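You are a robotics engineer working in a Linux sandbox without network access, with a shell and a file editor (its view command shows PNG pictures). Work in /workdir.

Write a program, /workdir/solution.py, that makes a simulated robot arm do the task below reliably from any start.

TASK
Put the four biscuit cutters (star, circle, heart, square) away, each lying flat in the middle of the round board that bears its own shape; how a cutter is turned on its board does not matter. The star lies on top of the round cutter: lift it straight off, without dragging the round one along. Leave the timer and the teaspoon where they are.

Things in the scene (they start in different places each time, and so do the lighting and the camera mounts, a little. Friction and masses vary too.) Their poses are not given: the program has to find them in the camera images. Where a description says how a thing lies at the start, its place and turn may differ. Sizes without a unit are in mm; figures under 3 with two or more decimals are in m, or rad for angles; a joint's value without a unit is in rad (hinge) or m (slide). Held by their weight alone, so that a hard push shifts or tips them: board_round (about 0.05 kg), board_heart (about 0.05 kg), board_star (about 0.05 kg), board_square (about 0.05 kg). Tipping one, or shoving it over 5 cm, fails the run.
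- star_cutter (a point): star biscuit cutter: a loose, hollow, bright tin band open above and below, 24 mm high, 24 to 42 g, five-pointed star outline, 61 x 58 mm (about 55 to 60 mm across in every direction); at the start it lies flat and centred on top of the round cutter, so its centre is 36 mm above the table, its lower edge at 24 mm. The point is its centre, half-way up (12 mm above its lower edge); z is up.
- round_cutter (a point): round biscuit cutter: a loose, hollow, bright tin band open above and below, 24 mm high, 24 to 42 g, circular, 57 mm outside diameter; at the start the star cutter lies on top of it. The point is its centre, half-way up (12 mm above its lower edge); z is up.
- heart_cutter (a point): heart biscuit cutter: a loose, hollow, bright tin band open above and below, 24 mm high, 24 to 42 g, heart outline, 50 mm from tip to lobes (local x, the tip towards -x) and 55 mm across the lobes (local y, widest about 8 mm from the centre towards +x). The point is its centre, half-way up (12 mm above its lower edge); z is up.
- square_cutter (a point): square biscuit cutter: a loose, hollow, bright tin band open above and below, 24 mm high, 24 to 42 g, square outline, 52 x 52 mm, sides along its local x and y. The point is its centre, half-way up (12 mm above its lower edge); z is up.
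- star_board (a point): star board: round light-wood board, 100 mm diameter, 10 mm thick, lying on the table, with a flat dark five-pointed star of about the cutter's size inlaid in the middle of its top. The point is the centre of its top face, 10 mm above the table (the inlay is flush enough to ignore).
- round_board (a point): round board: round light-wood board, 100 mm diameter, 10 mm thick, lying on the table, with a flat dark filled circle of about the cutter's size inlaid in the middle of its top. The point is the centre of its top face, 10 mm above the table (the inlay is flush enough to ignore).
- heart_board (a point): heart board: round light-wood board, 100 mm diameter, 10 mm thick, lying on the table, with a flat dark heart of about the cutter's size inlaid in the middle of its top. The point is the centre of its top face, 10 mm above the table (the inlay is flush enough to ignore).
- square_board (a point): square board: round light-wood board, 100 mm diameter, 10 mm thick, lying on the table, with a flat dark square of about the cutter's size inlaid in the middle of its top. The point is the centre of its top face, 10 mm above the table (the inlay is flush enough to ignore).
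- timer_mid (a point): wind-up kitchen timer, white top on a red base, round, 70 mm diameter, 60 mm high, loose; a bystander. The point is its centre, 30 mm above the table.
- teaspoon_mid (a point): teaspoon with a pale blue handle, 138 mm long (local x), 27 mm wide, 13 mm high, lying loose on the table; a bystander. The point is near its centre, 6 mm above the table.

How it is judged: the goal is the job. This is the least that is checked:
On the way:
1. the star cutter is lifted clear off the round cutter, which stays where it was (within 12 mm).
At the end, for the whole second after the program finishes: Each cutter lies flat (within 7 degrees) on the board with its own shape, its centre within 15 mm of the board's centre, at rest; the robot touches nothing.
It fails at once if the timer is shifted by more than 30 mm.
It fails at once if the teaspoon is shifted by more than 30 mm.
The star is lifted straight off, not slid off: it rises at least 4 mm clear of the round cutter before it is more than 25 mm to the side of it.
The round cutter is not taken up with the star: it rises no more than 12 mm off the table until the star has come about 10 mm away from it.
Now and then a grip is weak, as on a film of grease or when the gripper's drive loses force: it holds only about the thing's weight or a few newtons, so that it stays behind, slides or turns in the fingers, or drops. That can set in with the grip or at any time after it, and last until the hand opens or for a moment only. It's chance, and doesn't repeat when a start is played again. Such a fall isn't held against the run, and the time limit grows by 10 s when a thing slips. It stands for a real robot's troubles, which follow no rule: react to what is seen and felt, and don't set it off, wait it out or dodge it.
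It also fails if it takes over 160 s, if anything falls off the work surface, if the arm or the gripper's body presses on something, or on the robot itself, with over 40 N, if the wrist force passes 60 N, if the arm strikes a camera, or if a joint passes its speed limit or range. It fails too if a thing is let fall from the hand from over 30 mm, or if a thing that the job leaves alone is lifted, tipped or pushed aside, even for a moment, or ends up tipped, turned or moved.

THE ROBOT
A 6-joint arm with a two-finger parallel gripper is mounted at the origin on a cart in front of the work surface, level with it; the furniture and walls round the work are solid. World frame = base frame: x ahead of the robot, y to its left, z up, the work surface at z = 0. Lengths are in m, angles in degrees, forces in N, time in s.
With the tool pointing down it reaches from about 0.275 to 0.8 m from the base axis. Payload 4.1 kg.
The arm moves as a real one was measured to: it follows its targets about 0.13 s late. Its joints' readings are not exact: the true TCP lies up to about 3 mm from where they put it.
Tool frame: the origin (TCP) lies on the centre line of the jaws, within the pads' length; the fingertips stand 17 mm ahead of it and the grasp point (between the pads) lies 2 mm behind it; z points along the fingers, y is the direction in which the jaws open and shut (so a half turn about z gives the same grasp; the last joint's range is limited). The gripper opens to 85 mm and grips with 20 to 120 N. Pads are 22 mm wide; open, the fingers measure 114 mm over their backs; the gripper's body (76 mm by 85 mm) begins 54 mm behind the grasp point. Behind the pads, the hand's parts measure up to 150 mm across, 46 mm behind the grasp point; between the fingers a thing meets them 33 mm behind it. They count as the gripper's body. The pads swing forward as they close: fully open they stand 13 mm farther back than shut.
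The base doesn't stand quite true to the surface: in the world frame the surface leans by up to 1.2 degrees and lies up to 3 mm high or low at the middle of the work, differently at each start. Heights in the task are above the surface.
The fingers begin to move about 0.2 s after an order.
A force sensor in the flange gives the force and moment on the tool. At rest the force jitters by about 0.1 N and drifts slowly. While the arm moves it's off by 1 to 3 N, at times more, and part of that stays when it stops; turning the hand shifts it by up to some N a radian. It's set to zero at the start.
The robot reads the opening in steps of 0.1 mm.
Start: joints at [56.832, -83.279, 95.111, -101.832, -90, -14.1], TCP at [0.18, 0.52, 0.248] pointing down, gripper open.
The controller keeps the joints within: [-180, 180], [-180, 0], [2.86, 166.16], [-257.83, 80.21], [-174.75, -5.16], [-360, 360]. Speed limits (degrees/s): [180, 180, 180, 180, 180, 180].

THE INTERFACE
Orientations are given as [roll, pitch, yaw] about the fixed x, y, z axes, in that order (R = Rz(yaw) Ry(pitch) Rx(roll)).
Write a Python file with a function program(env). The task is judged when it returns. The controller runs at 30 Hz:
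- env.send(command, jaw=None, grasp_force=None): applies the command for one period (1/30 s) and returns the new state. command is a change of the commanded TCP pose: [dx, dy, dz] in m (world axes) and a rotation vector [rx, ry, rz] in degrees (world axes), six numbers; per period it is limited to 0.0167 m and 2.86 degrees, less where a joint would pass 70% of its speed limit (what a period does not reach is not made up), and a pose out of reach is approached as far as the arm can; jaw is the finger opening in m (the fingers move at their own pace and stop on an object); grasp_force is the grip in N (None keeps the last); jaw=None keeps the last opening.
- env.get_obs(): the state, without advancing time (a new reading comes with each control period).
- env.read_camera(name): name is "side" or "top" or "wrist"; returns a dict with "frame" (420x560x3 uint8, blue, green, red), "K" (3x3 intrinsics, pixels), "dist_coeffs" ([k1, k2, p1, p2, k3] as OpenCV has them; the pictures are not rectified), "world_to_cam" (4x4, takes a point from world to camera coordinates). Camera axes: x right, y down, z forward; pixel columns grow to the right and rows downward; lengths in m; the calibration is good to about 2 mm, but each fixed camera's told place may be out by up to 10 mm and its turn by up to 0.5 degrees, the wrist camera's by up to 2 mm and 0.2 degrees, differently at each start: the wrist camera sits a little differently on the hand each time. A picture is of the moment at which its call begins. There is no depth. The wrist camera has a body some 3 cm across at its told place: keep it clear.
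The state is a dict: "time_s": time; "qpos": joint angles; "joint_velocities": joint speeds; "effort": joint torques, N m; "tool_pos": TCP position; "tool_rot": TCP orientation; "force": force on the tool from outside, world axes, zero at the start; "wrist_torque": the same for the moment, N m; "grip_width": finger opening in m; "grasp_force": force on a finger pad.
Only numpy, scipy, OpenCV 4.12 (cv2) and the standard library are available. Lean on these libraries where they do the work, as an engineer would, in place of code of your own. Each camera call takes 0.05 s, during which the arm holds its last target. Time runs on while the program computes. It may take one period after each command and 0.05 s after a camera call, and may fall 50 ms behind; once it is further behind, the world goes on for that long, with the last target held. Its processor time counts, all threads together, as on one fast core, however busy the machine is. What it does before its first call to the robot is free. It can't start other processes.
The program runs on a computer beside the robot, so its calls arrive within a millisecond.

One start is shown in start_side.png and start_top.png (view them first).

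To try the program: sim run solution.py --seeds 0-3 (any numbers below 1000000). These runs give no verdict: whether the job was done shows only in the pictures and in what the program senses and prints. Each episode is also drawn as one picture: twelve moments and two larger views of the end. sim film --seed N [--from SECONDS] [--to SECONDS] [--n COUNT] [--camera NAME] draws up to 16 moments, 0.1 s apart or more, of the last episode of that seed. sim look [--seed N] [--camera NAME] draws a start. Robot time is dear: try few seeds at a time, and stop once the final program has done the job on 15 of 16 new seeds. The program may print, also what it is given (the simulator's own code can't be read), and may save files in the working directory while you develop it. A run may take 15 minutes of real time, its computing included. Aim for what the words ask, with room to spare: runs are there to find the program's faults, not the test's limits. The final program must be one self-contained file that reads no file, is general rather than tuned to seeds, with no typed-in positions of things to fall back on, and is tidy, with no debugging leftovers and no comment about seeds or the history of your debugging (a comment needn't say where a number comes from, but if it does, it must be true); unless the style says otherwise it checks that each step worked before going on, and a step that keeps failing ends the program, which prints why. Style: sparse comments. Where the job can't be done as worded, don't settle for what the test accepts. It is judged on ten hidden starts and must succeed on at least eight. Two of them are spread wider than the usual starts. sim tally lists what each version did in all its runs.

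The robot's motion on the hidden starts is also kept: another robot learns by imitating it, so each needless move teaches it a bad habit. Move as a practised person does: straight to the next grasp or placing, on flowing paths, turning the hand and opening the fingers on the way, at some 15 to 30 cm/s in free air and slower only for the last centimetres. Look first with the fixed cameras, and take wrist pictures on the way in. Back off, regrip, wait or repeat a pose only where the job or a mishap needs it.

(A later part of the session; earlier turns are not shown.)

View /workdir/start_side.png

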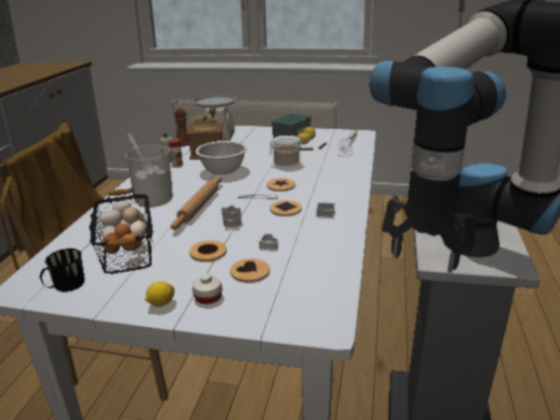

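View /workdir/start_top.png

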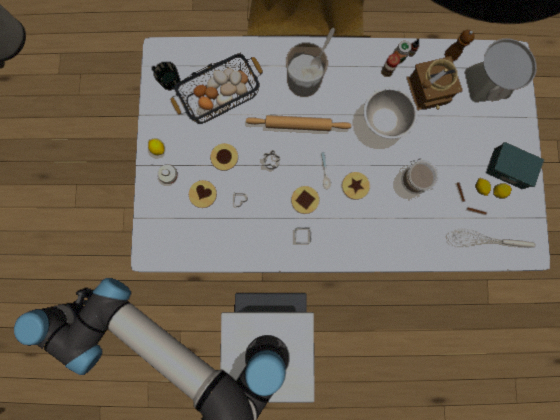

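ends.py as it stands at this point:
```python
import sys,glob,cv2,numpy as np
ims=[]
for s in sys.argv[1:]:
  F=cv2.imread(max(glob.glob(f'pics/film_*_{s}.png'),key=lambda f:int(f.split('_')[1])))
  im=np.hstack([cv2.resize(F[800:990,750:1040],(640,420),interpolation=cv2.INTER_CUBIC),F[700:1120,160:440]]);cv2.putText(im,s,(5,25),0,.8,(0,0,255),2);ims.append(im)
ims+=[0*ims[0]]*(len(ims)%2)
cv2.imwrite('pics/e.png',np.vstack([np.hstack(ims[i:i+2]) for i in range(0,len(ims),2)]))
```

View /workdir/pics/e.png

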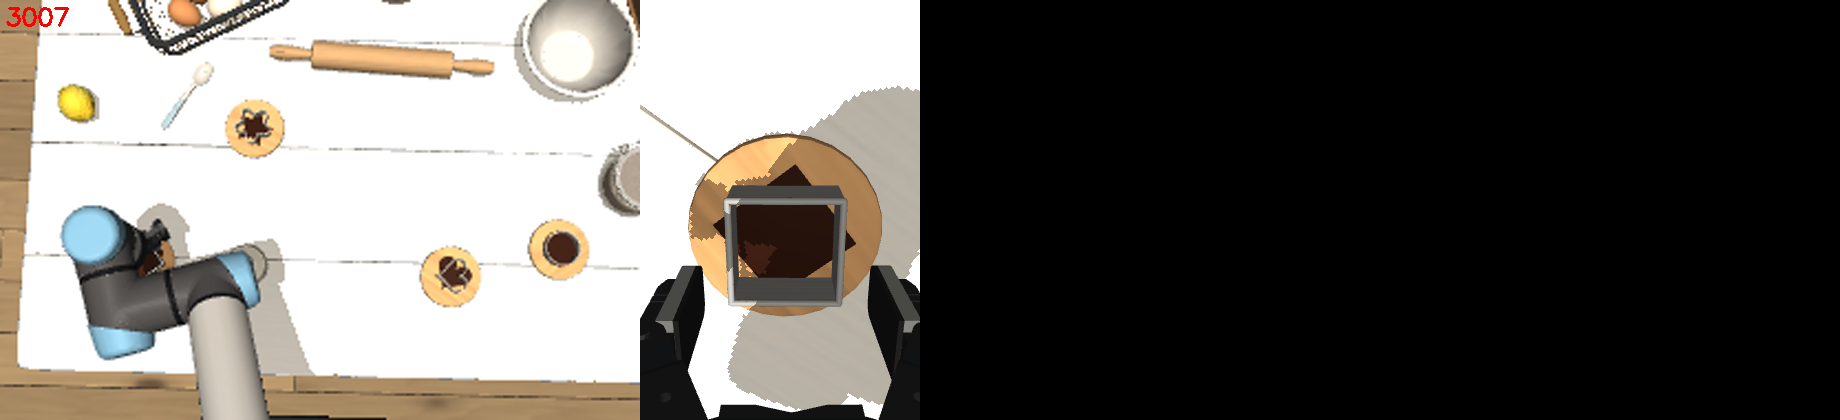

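```bash
cd /workdir && grep -n -A4 '^TRIES' src.py; python3 - <<'E'
import re
s=open('src.py').read()
t=open('solution.py').read()
import ast,collections
tree=ast.parse(t)
names=collections.Counter(re.findall(r'[A-Za-z_]\w*',t))
defs=[n.name for n in ast.walk(tree) if isinstance(n,(ast.FunctionDef,ast.ClassDef))]
defs+=[n.id for n in ast.walk(tree) if isinstance(n,ast.Name) and isinstance(n.ctx,ast.Store)]
defs+=[n.attr for n in ast.walk(tree) if isinstance(n,ast.Attribute) and isinstance(n.ctx,ast.Store)]
defs+=[a.arg for n in ast.walk(tree) if isinstance(n,ast.arguments) for a in n.args]
print([d for d in set(defs) if names[d]<2])
print(max(map(len,t.splitlines())))
E
```

```text
39:TRIES = 6
40-
41-class GiveUp(Exception):
42-    pass
43-
['program']
125
```

```bash
cd /workdir && sed -i '39s/.*/TRIES = 6\n/' src.py && grep -v 'DBG(' src.py > solution.py && sed -n 36,45p solution.py && md5sum solution.py && sim run solution.py --seeds 4000-4003 2>&1 | tail -40; python3 ends.py 4000 4001 4002 4003
```

```text
WOODY = 0.47
FLAT = 6.0
CENTRED = 0.008
TRIES = 6


class GiveUp(Exception):
    pass


aaa4c9b092a499cbc336e43647b712ee  solution.py
seed 4000: ran (24.67 s, 0.4 s of it while the program computed)
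  peaks (forces smoothed over 0.04 s; joint_speed as a share of its limit): {'wrist_N': 20.44, 'joint_speed': 0.29}
  printed:
    All four cutters are on their boards.
seed 4001: ran (24.71 s, 0.41 s of it while the program computed)
  peaks (forces smoothed over 0.04 s; joint_speed as a share of its limit): {'wrist_N': 11.34, 'joint_speed': 0.55}
  printed:
    All four cutters are on their boards.
seed 4002: ran (26.21 s, 0.38 s of it while the program computed)
  peaks (forces smoothed over 0.04 s; joint_speed as a share of its limit): {'wrist_N': 13.39, 'joint_speed': 0.24}
  printed:
    All four cutters are on their boards.
seed 4003: ran (24.41 s, 0.39 s of it while the program computed)
  peaks (forces smoothed over 0.04 s; joint_speed as a share of its limit): {'wrist_N': 14.44, 'joint_speed': 0.26}
  printed:
    All four cutters are on their boards.
seed 4000 drawn, picture: /workdir/pics/film_46_4000.png
seed 4001 drawn, picture: /workdir/pics/film_46_4001.png
seed 4002 drawn, picture: /workdir/pics/film_46_4002.png
seed 4003 drawn, picture: /workdir/pics/film_46_4003.png
4 run
```

View /workdir/pics/e.png

View /workdir/pics/film_46_4000.png

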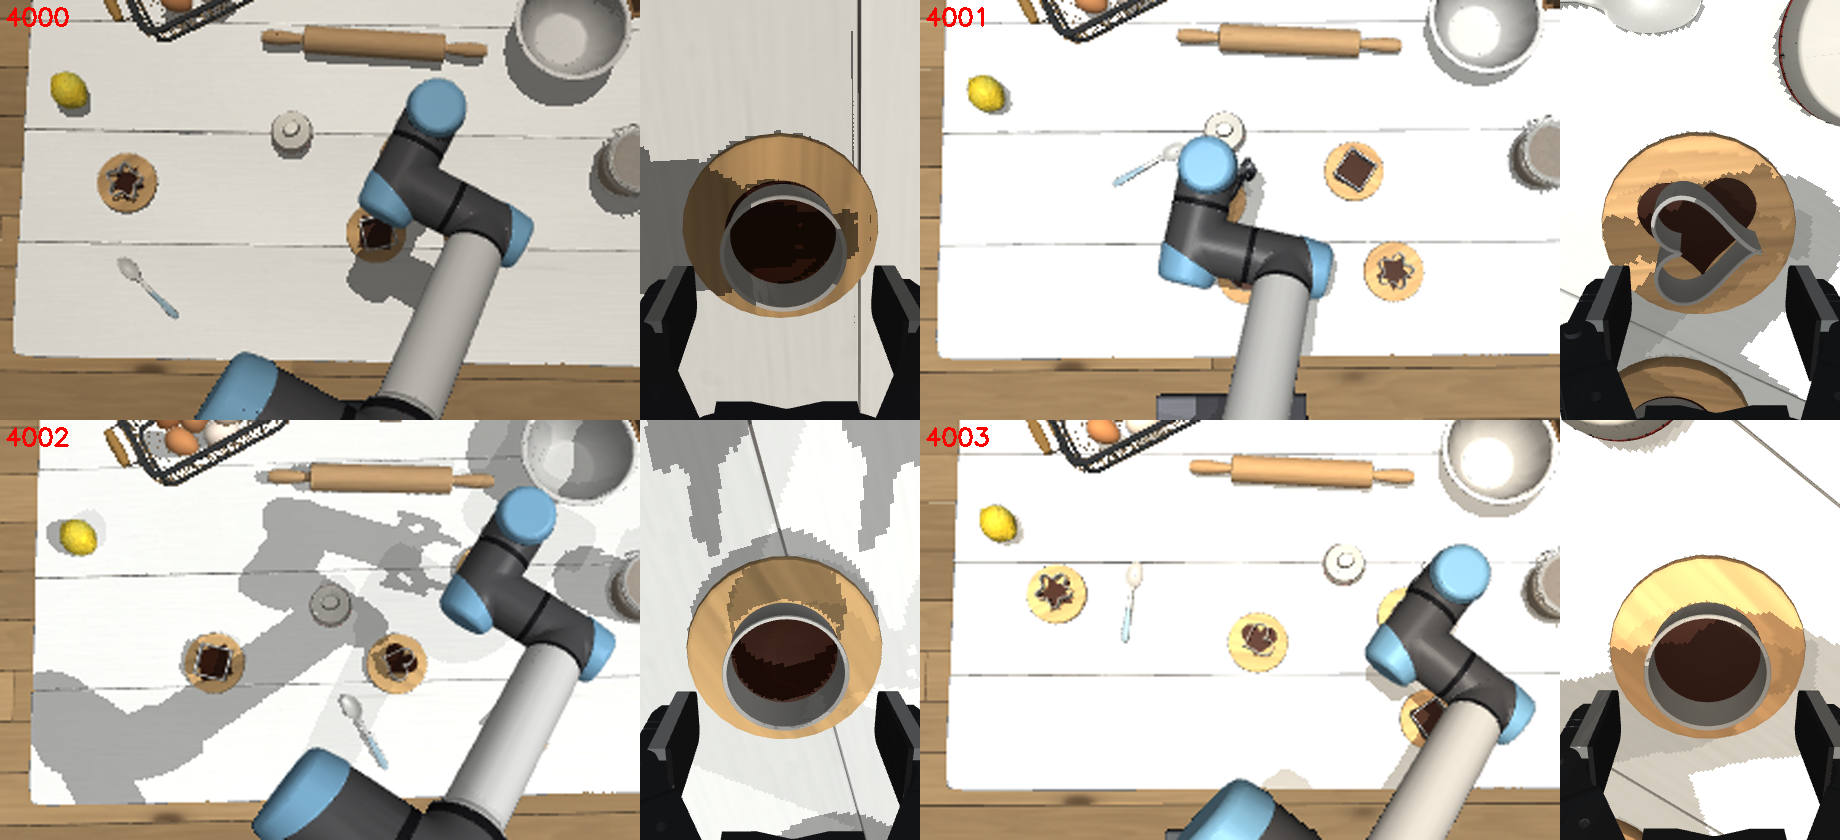

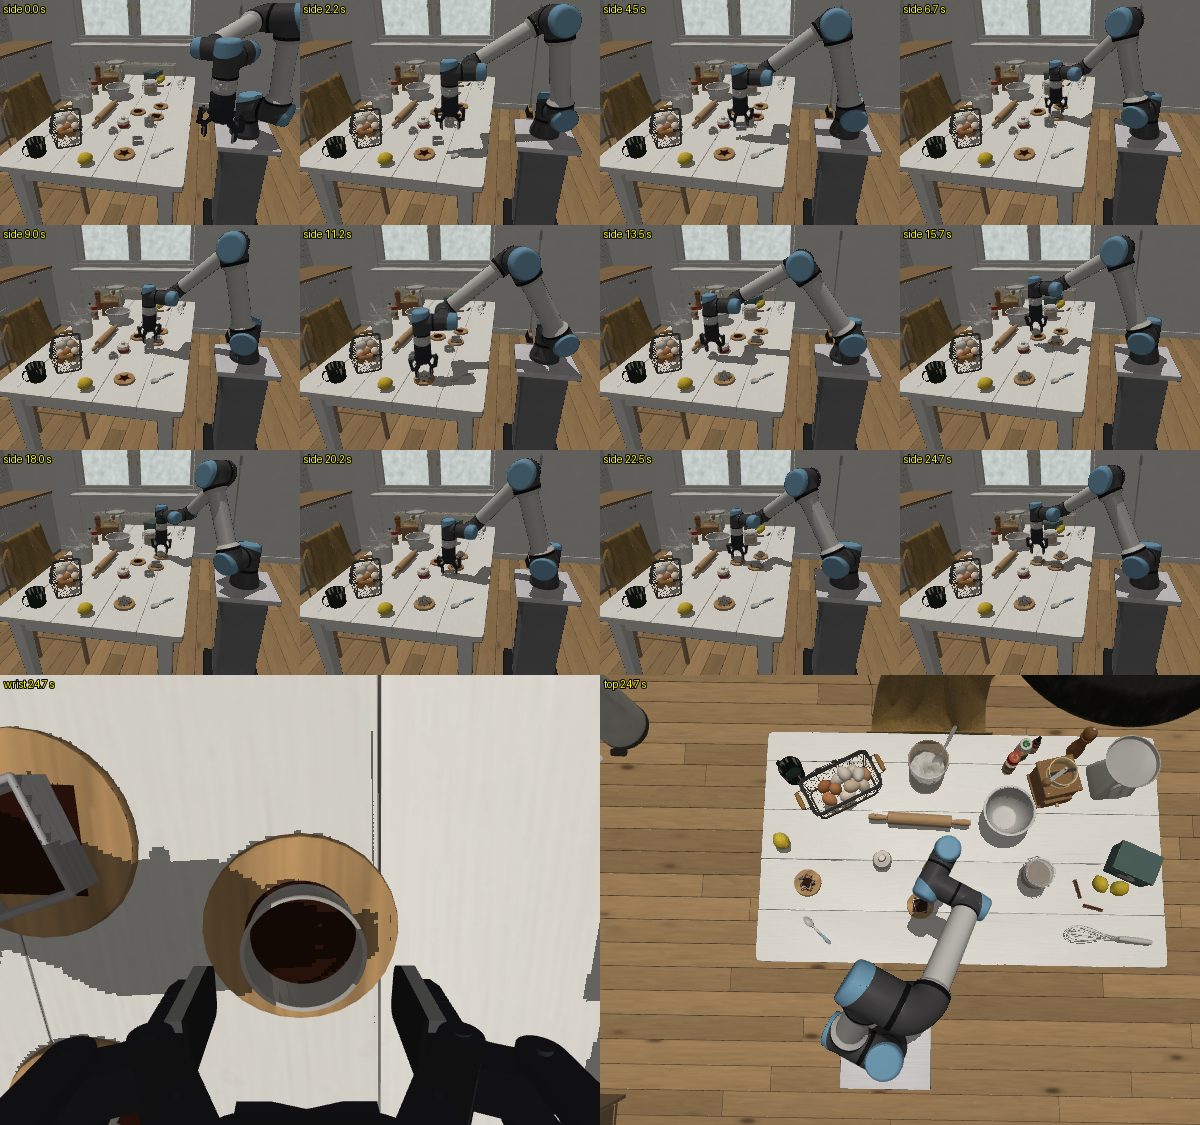

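```bash
cd /workdir && sim run solution.py --seeds 4004-4007 2>&1 | grep -v drawn; python3 ends.py 4004 4005 4006 4007
```

View /workdir/pics/e.png

```text
seed 4004: ran (23.27 s, 0.38 s of it while the program computed)
  peaks (forces smoothed over 0.04 s; joint_speed as a share of its limit): {'wrist_N': 14.39, 'joint_speed': 0.38}
  printed:
    All four cutters are on their boards.
seed 4005: ran (24.81 s, 0.39 s of it while the program computed)
  peaks (forces smoothed over 0.04 s; joint_speed as a share of its limit): {'wrist_N': 11.38, 'joint_speed': 0.33}
  printed:
    All four cutters are on their boards.
seed 4006: ran (24.74 s, 0.38 s of it while the program computed)
  peaks (forces smoothed over 0.04 s; joint_speed as a share of its limit): {'wrist_N': 10.67, 'joint_speed': 0.29}
  printed:
    All four cutters are on their boards.
seed 4007: ran (25.22 s, 0.39 s of it while the program computed)
  peaks (forces smoothed over 0.04 s; joint_speed as a share of its limit): {'wrist_N': 16.41, 'joint_speed': 0.31}
  printed:
    All four cutters are on their boards.
4 run
```

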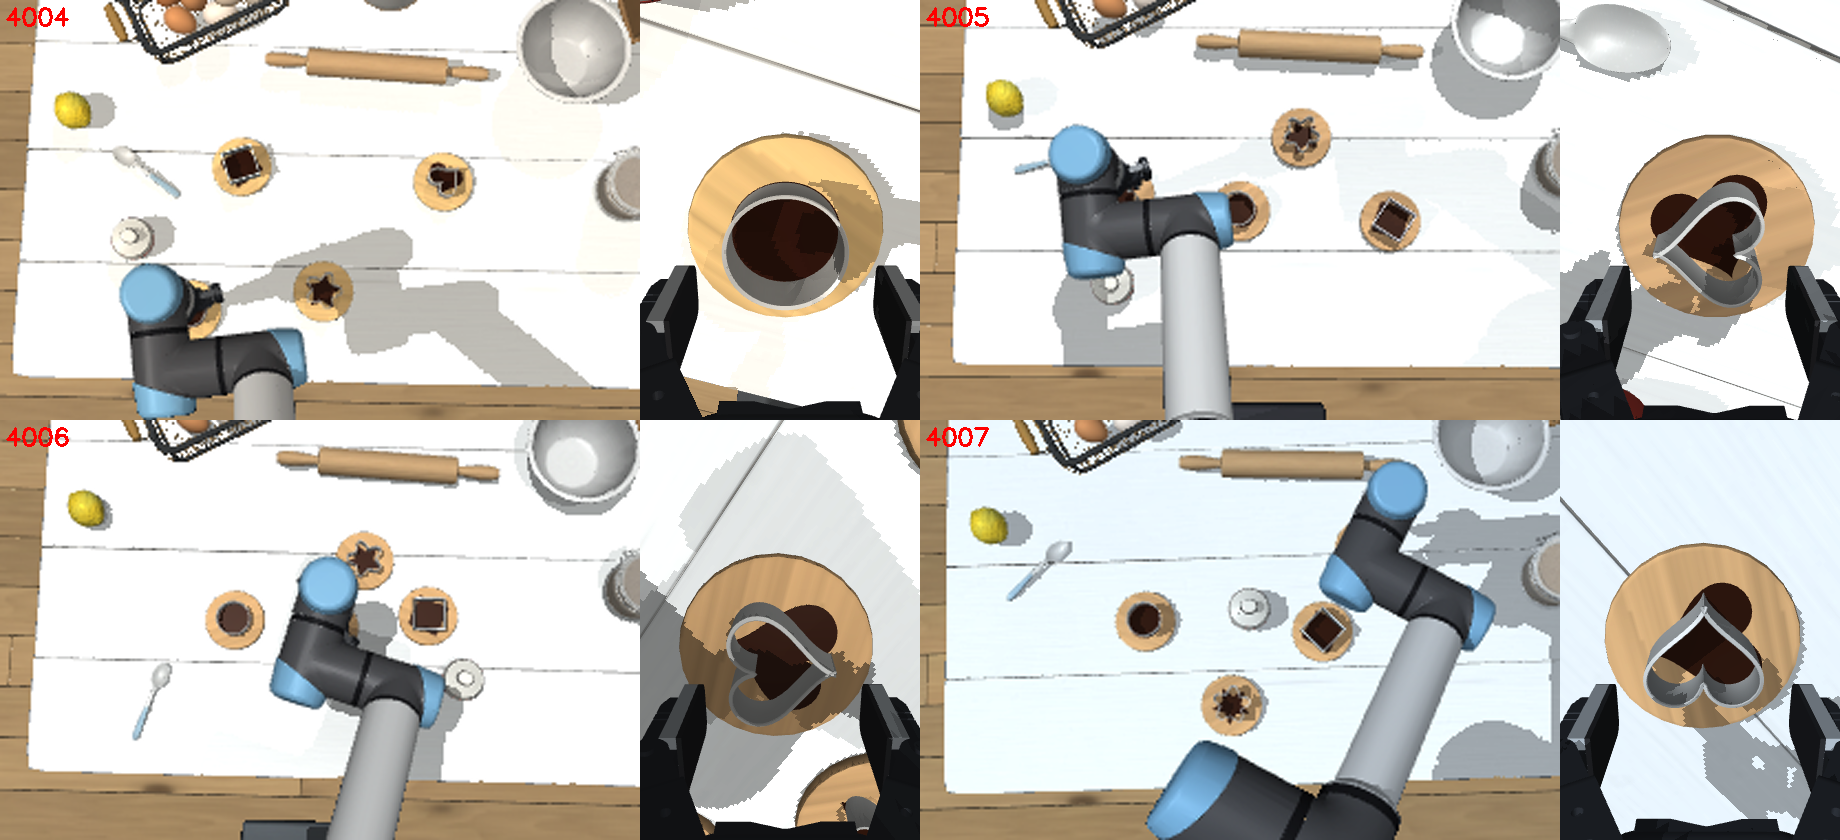

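```bash
cd /workdir && sim run solution.py --seeds 4008-4011 2>&1 | grep -v drawn; python3 ends.py 4008 4009 4010 4011
```

View /workdir/pics/e.png

```text
seed 4008: ran (27.53 s, 0.4 s of it while the program computed)
  peaks (forces smoothed over 0.04 s; joint_speed as a share of its limit): {'wrist_N': 7.6, 'joint_speed': 0.26}
  printed:
    All four cutters are on their boards.
seed 4009: ran (25.17 s, 0.4 s of it while the program computed)
  peaks (forces smoothed over 0.04 s; joint_speed as a share of its limit): {'wrist_N': 17.26, 'joint_speed': 0.45}
  printed:
    All four cutters are on their boards.
seed 4010: ran (26.38 s, 0.4 s of it while the program computed)
  peaks (forces smoothed over 0.04 s; joint_speed as a share of its limit): {'wrist_N': 9.2, 'joint_speed': 0.39}
  printed:
    All four cutters are on their boards.
seed 4011: ran (23.79 s, 0.39 s of it while the program computed)
  peaks (forces smoothed over 0.04 s; joint_speed as a share of its limit): {'wrist_N': 10.1, 'joint_speed': 0.25}
  printed:
    All four cutters are on their boards.
4 run
```

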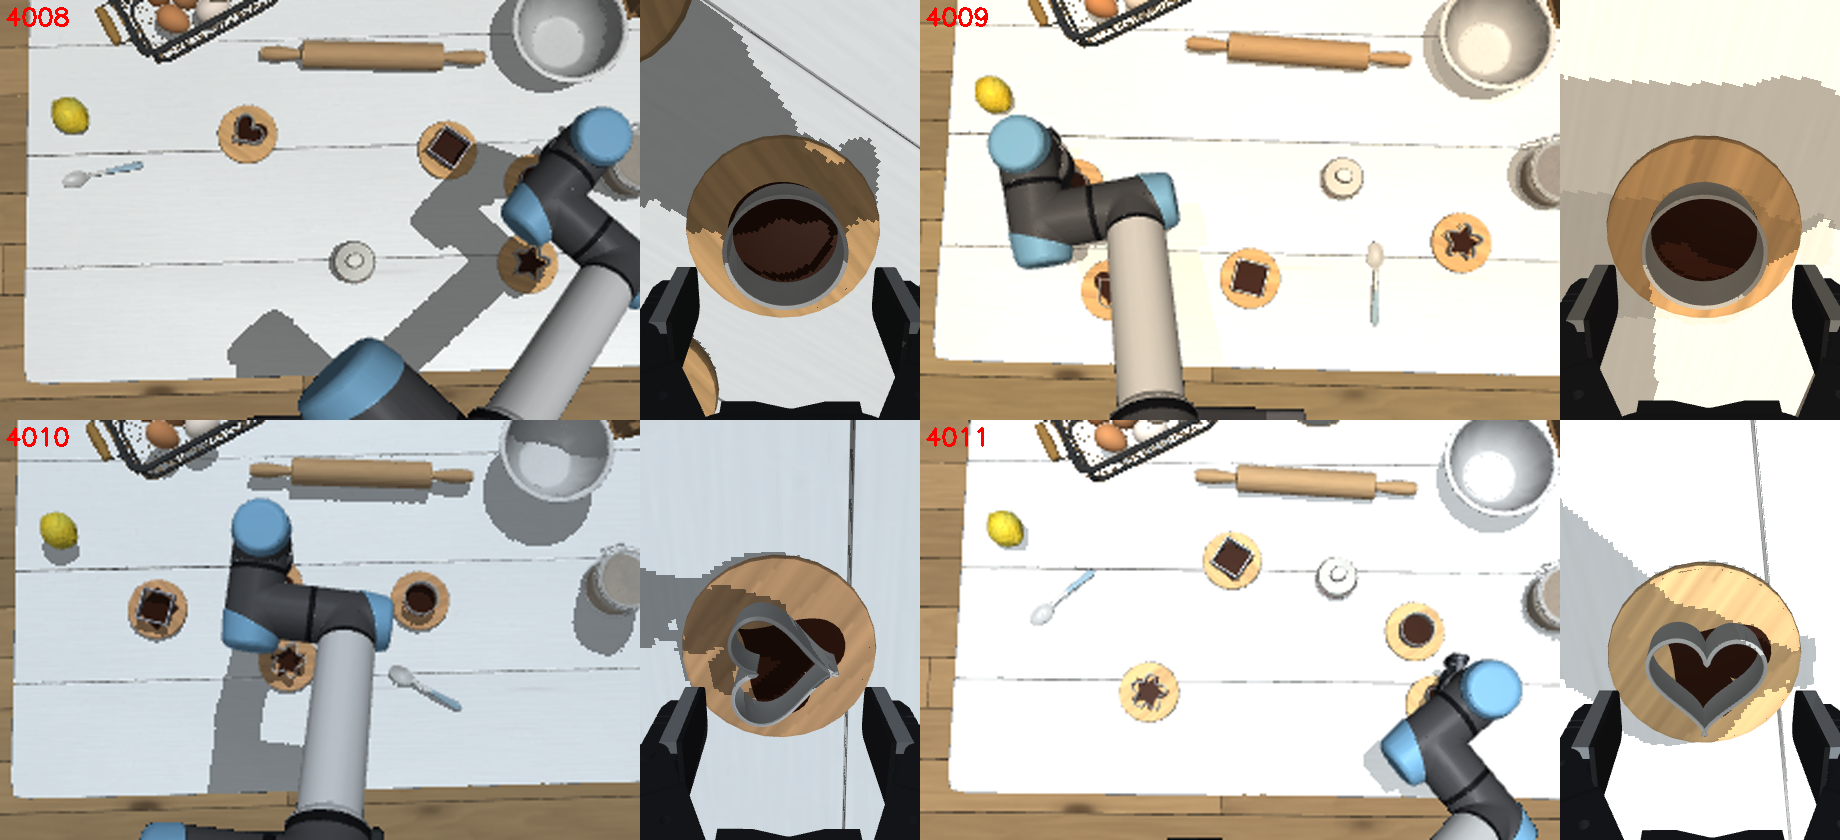

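```bash
cd /workdir && sim run solution.py --seeds 4012-4015 2>&1 | grep -v drawn; python3 ends.py 4012 4013 4014 4015
```

View /workdir/pics/e.png

```text
seed 4012: ran (25.44 s, 0.38 s of it while the program computed)
  peaks (forces smoothed over 0.04 s; joint_speed as a share of its limit): {'wrist_N': 18.87, 'joint_speed': 0.44}
  printed:
    All four cutters are on their boards.
seed 4013: ran (23.77 s, 0.39 s of it while the program computed)
  peaks (forces smoothed over 0.04 s; joint_speed as a share of its limit): {'wrist_N': 8.52, 'joint_speed': 0.39}
  printed:
    All four cutters are on their boards.
seed 4014: ran (24.45 s, 0.4 s of it while the program computed)
  peaks (forces smoothed over 0.04 s; joint_speed as a share of its limit): {'wrist_N': 15.46, 'joint_speed': 0.46}
  printed:
    All four cutters are on their boards.
seed 4015: ran (26.55 s, 0.35 s of it while the program computed)
  peaks (forces smoothed over 0.04 s; joint_speed as a share of its limit): {'wrist_N': 11.1, 'joint_speed': 0.21}
  printed:
    All four cutters are on their boards.
4 run
```

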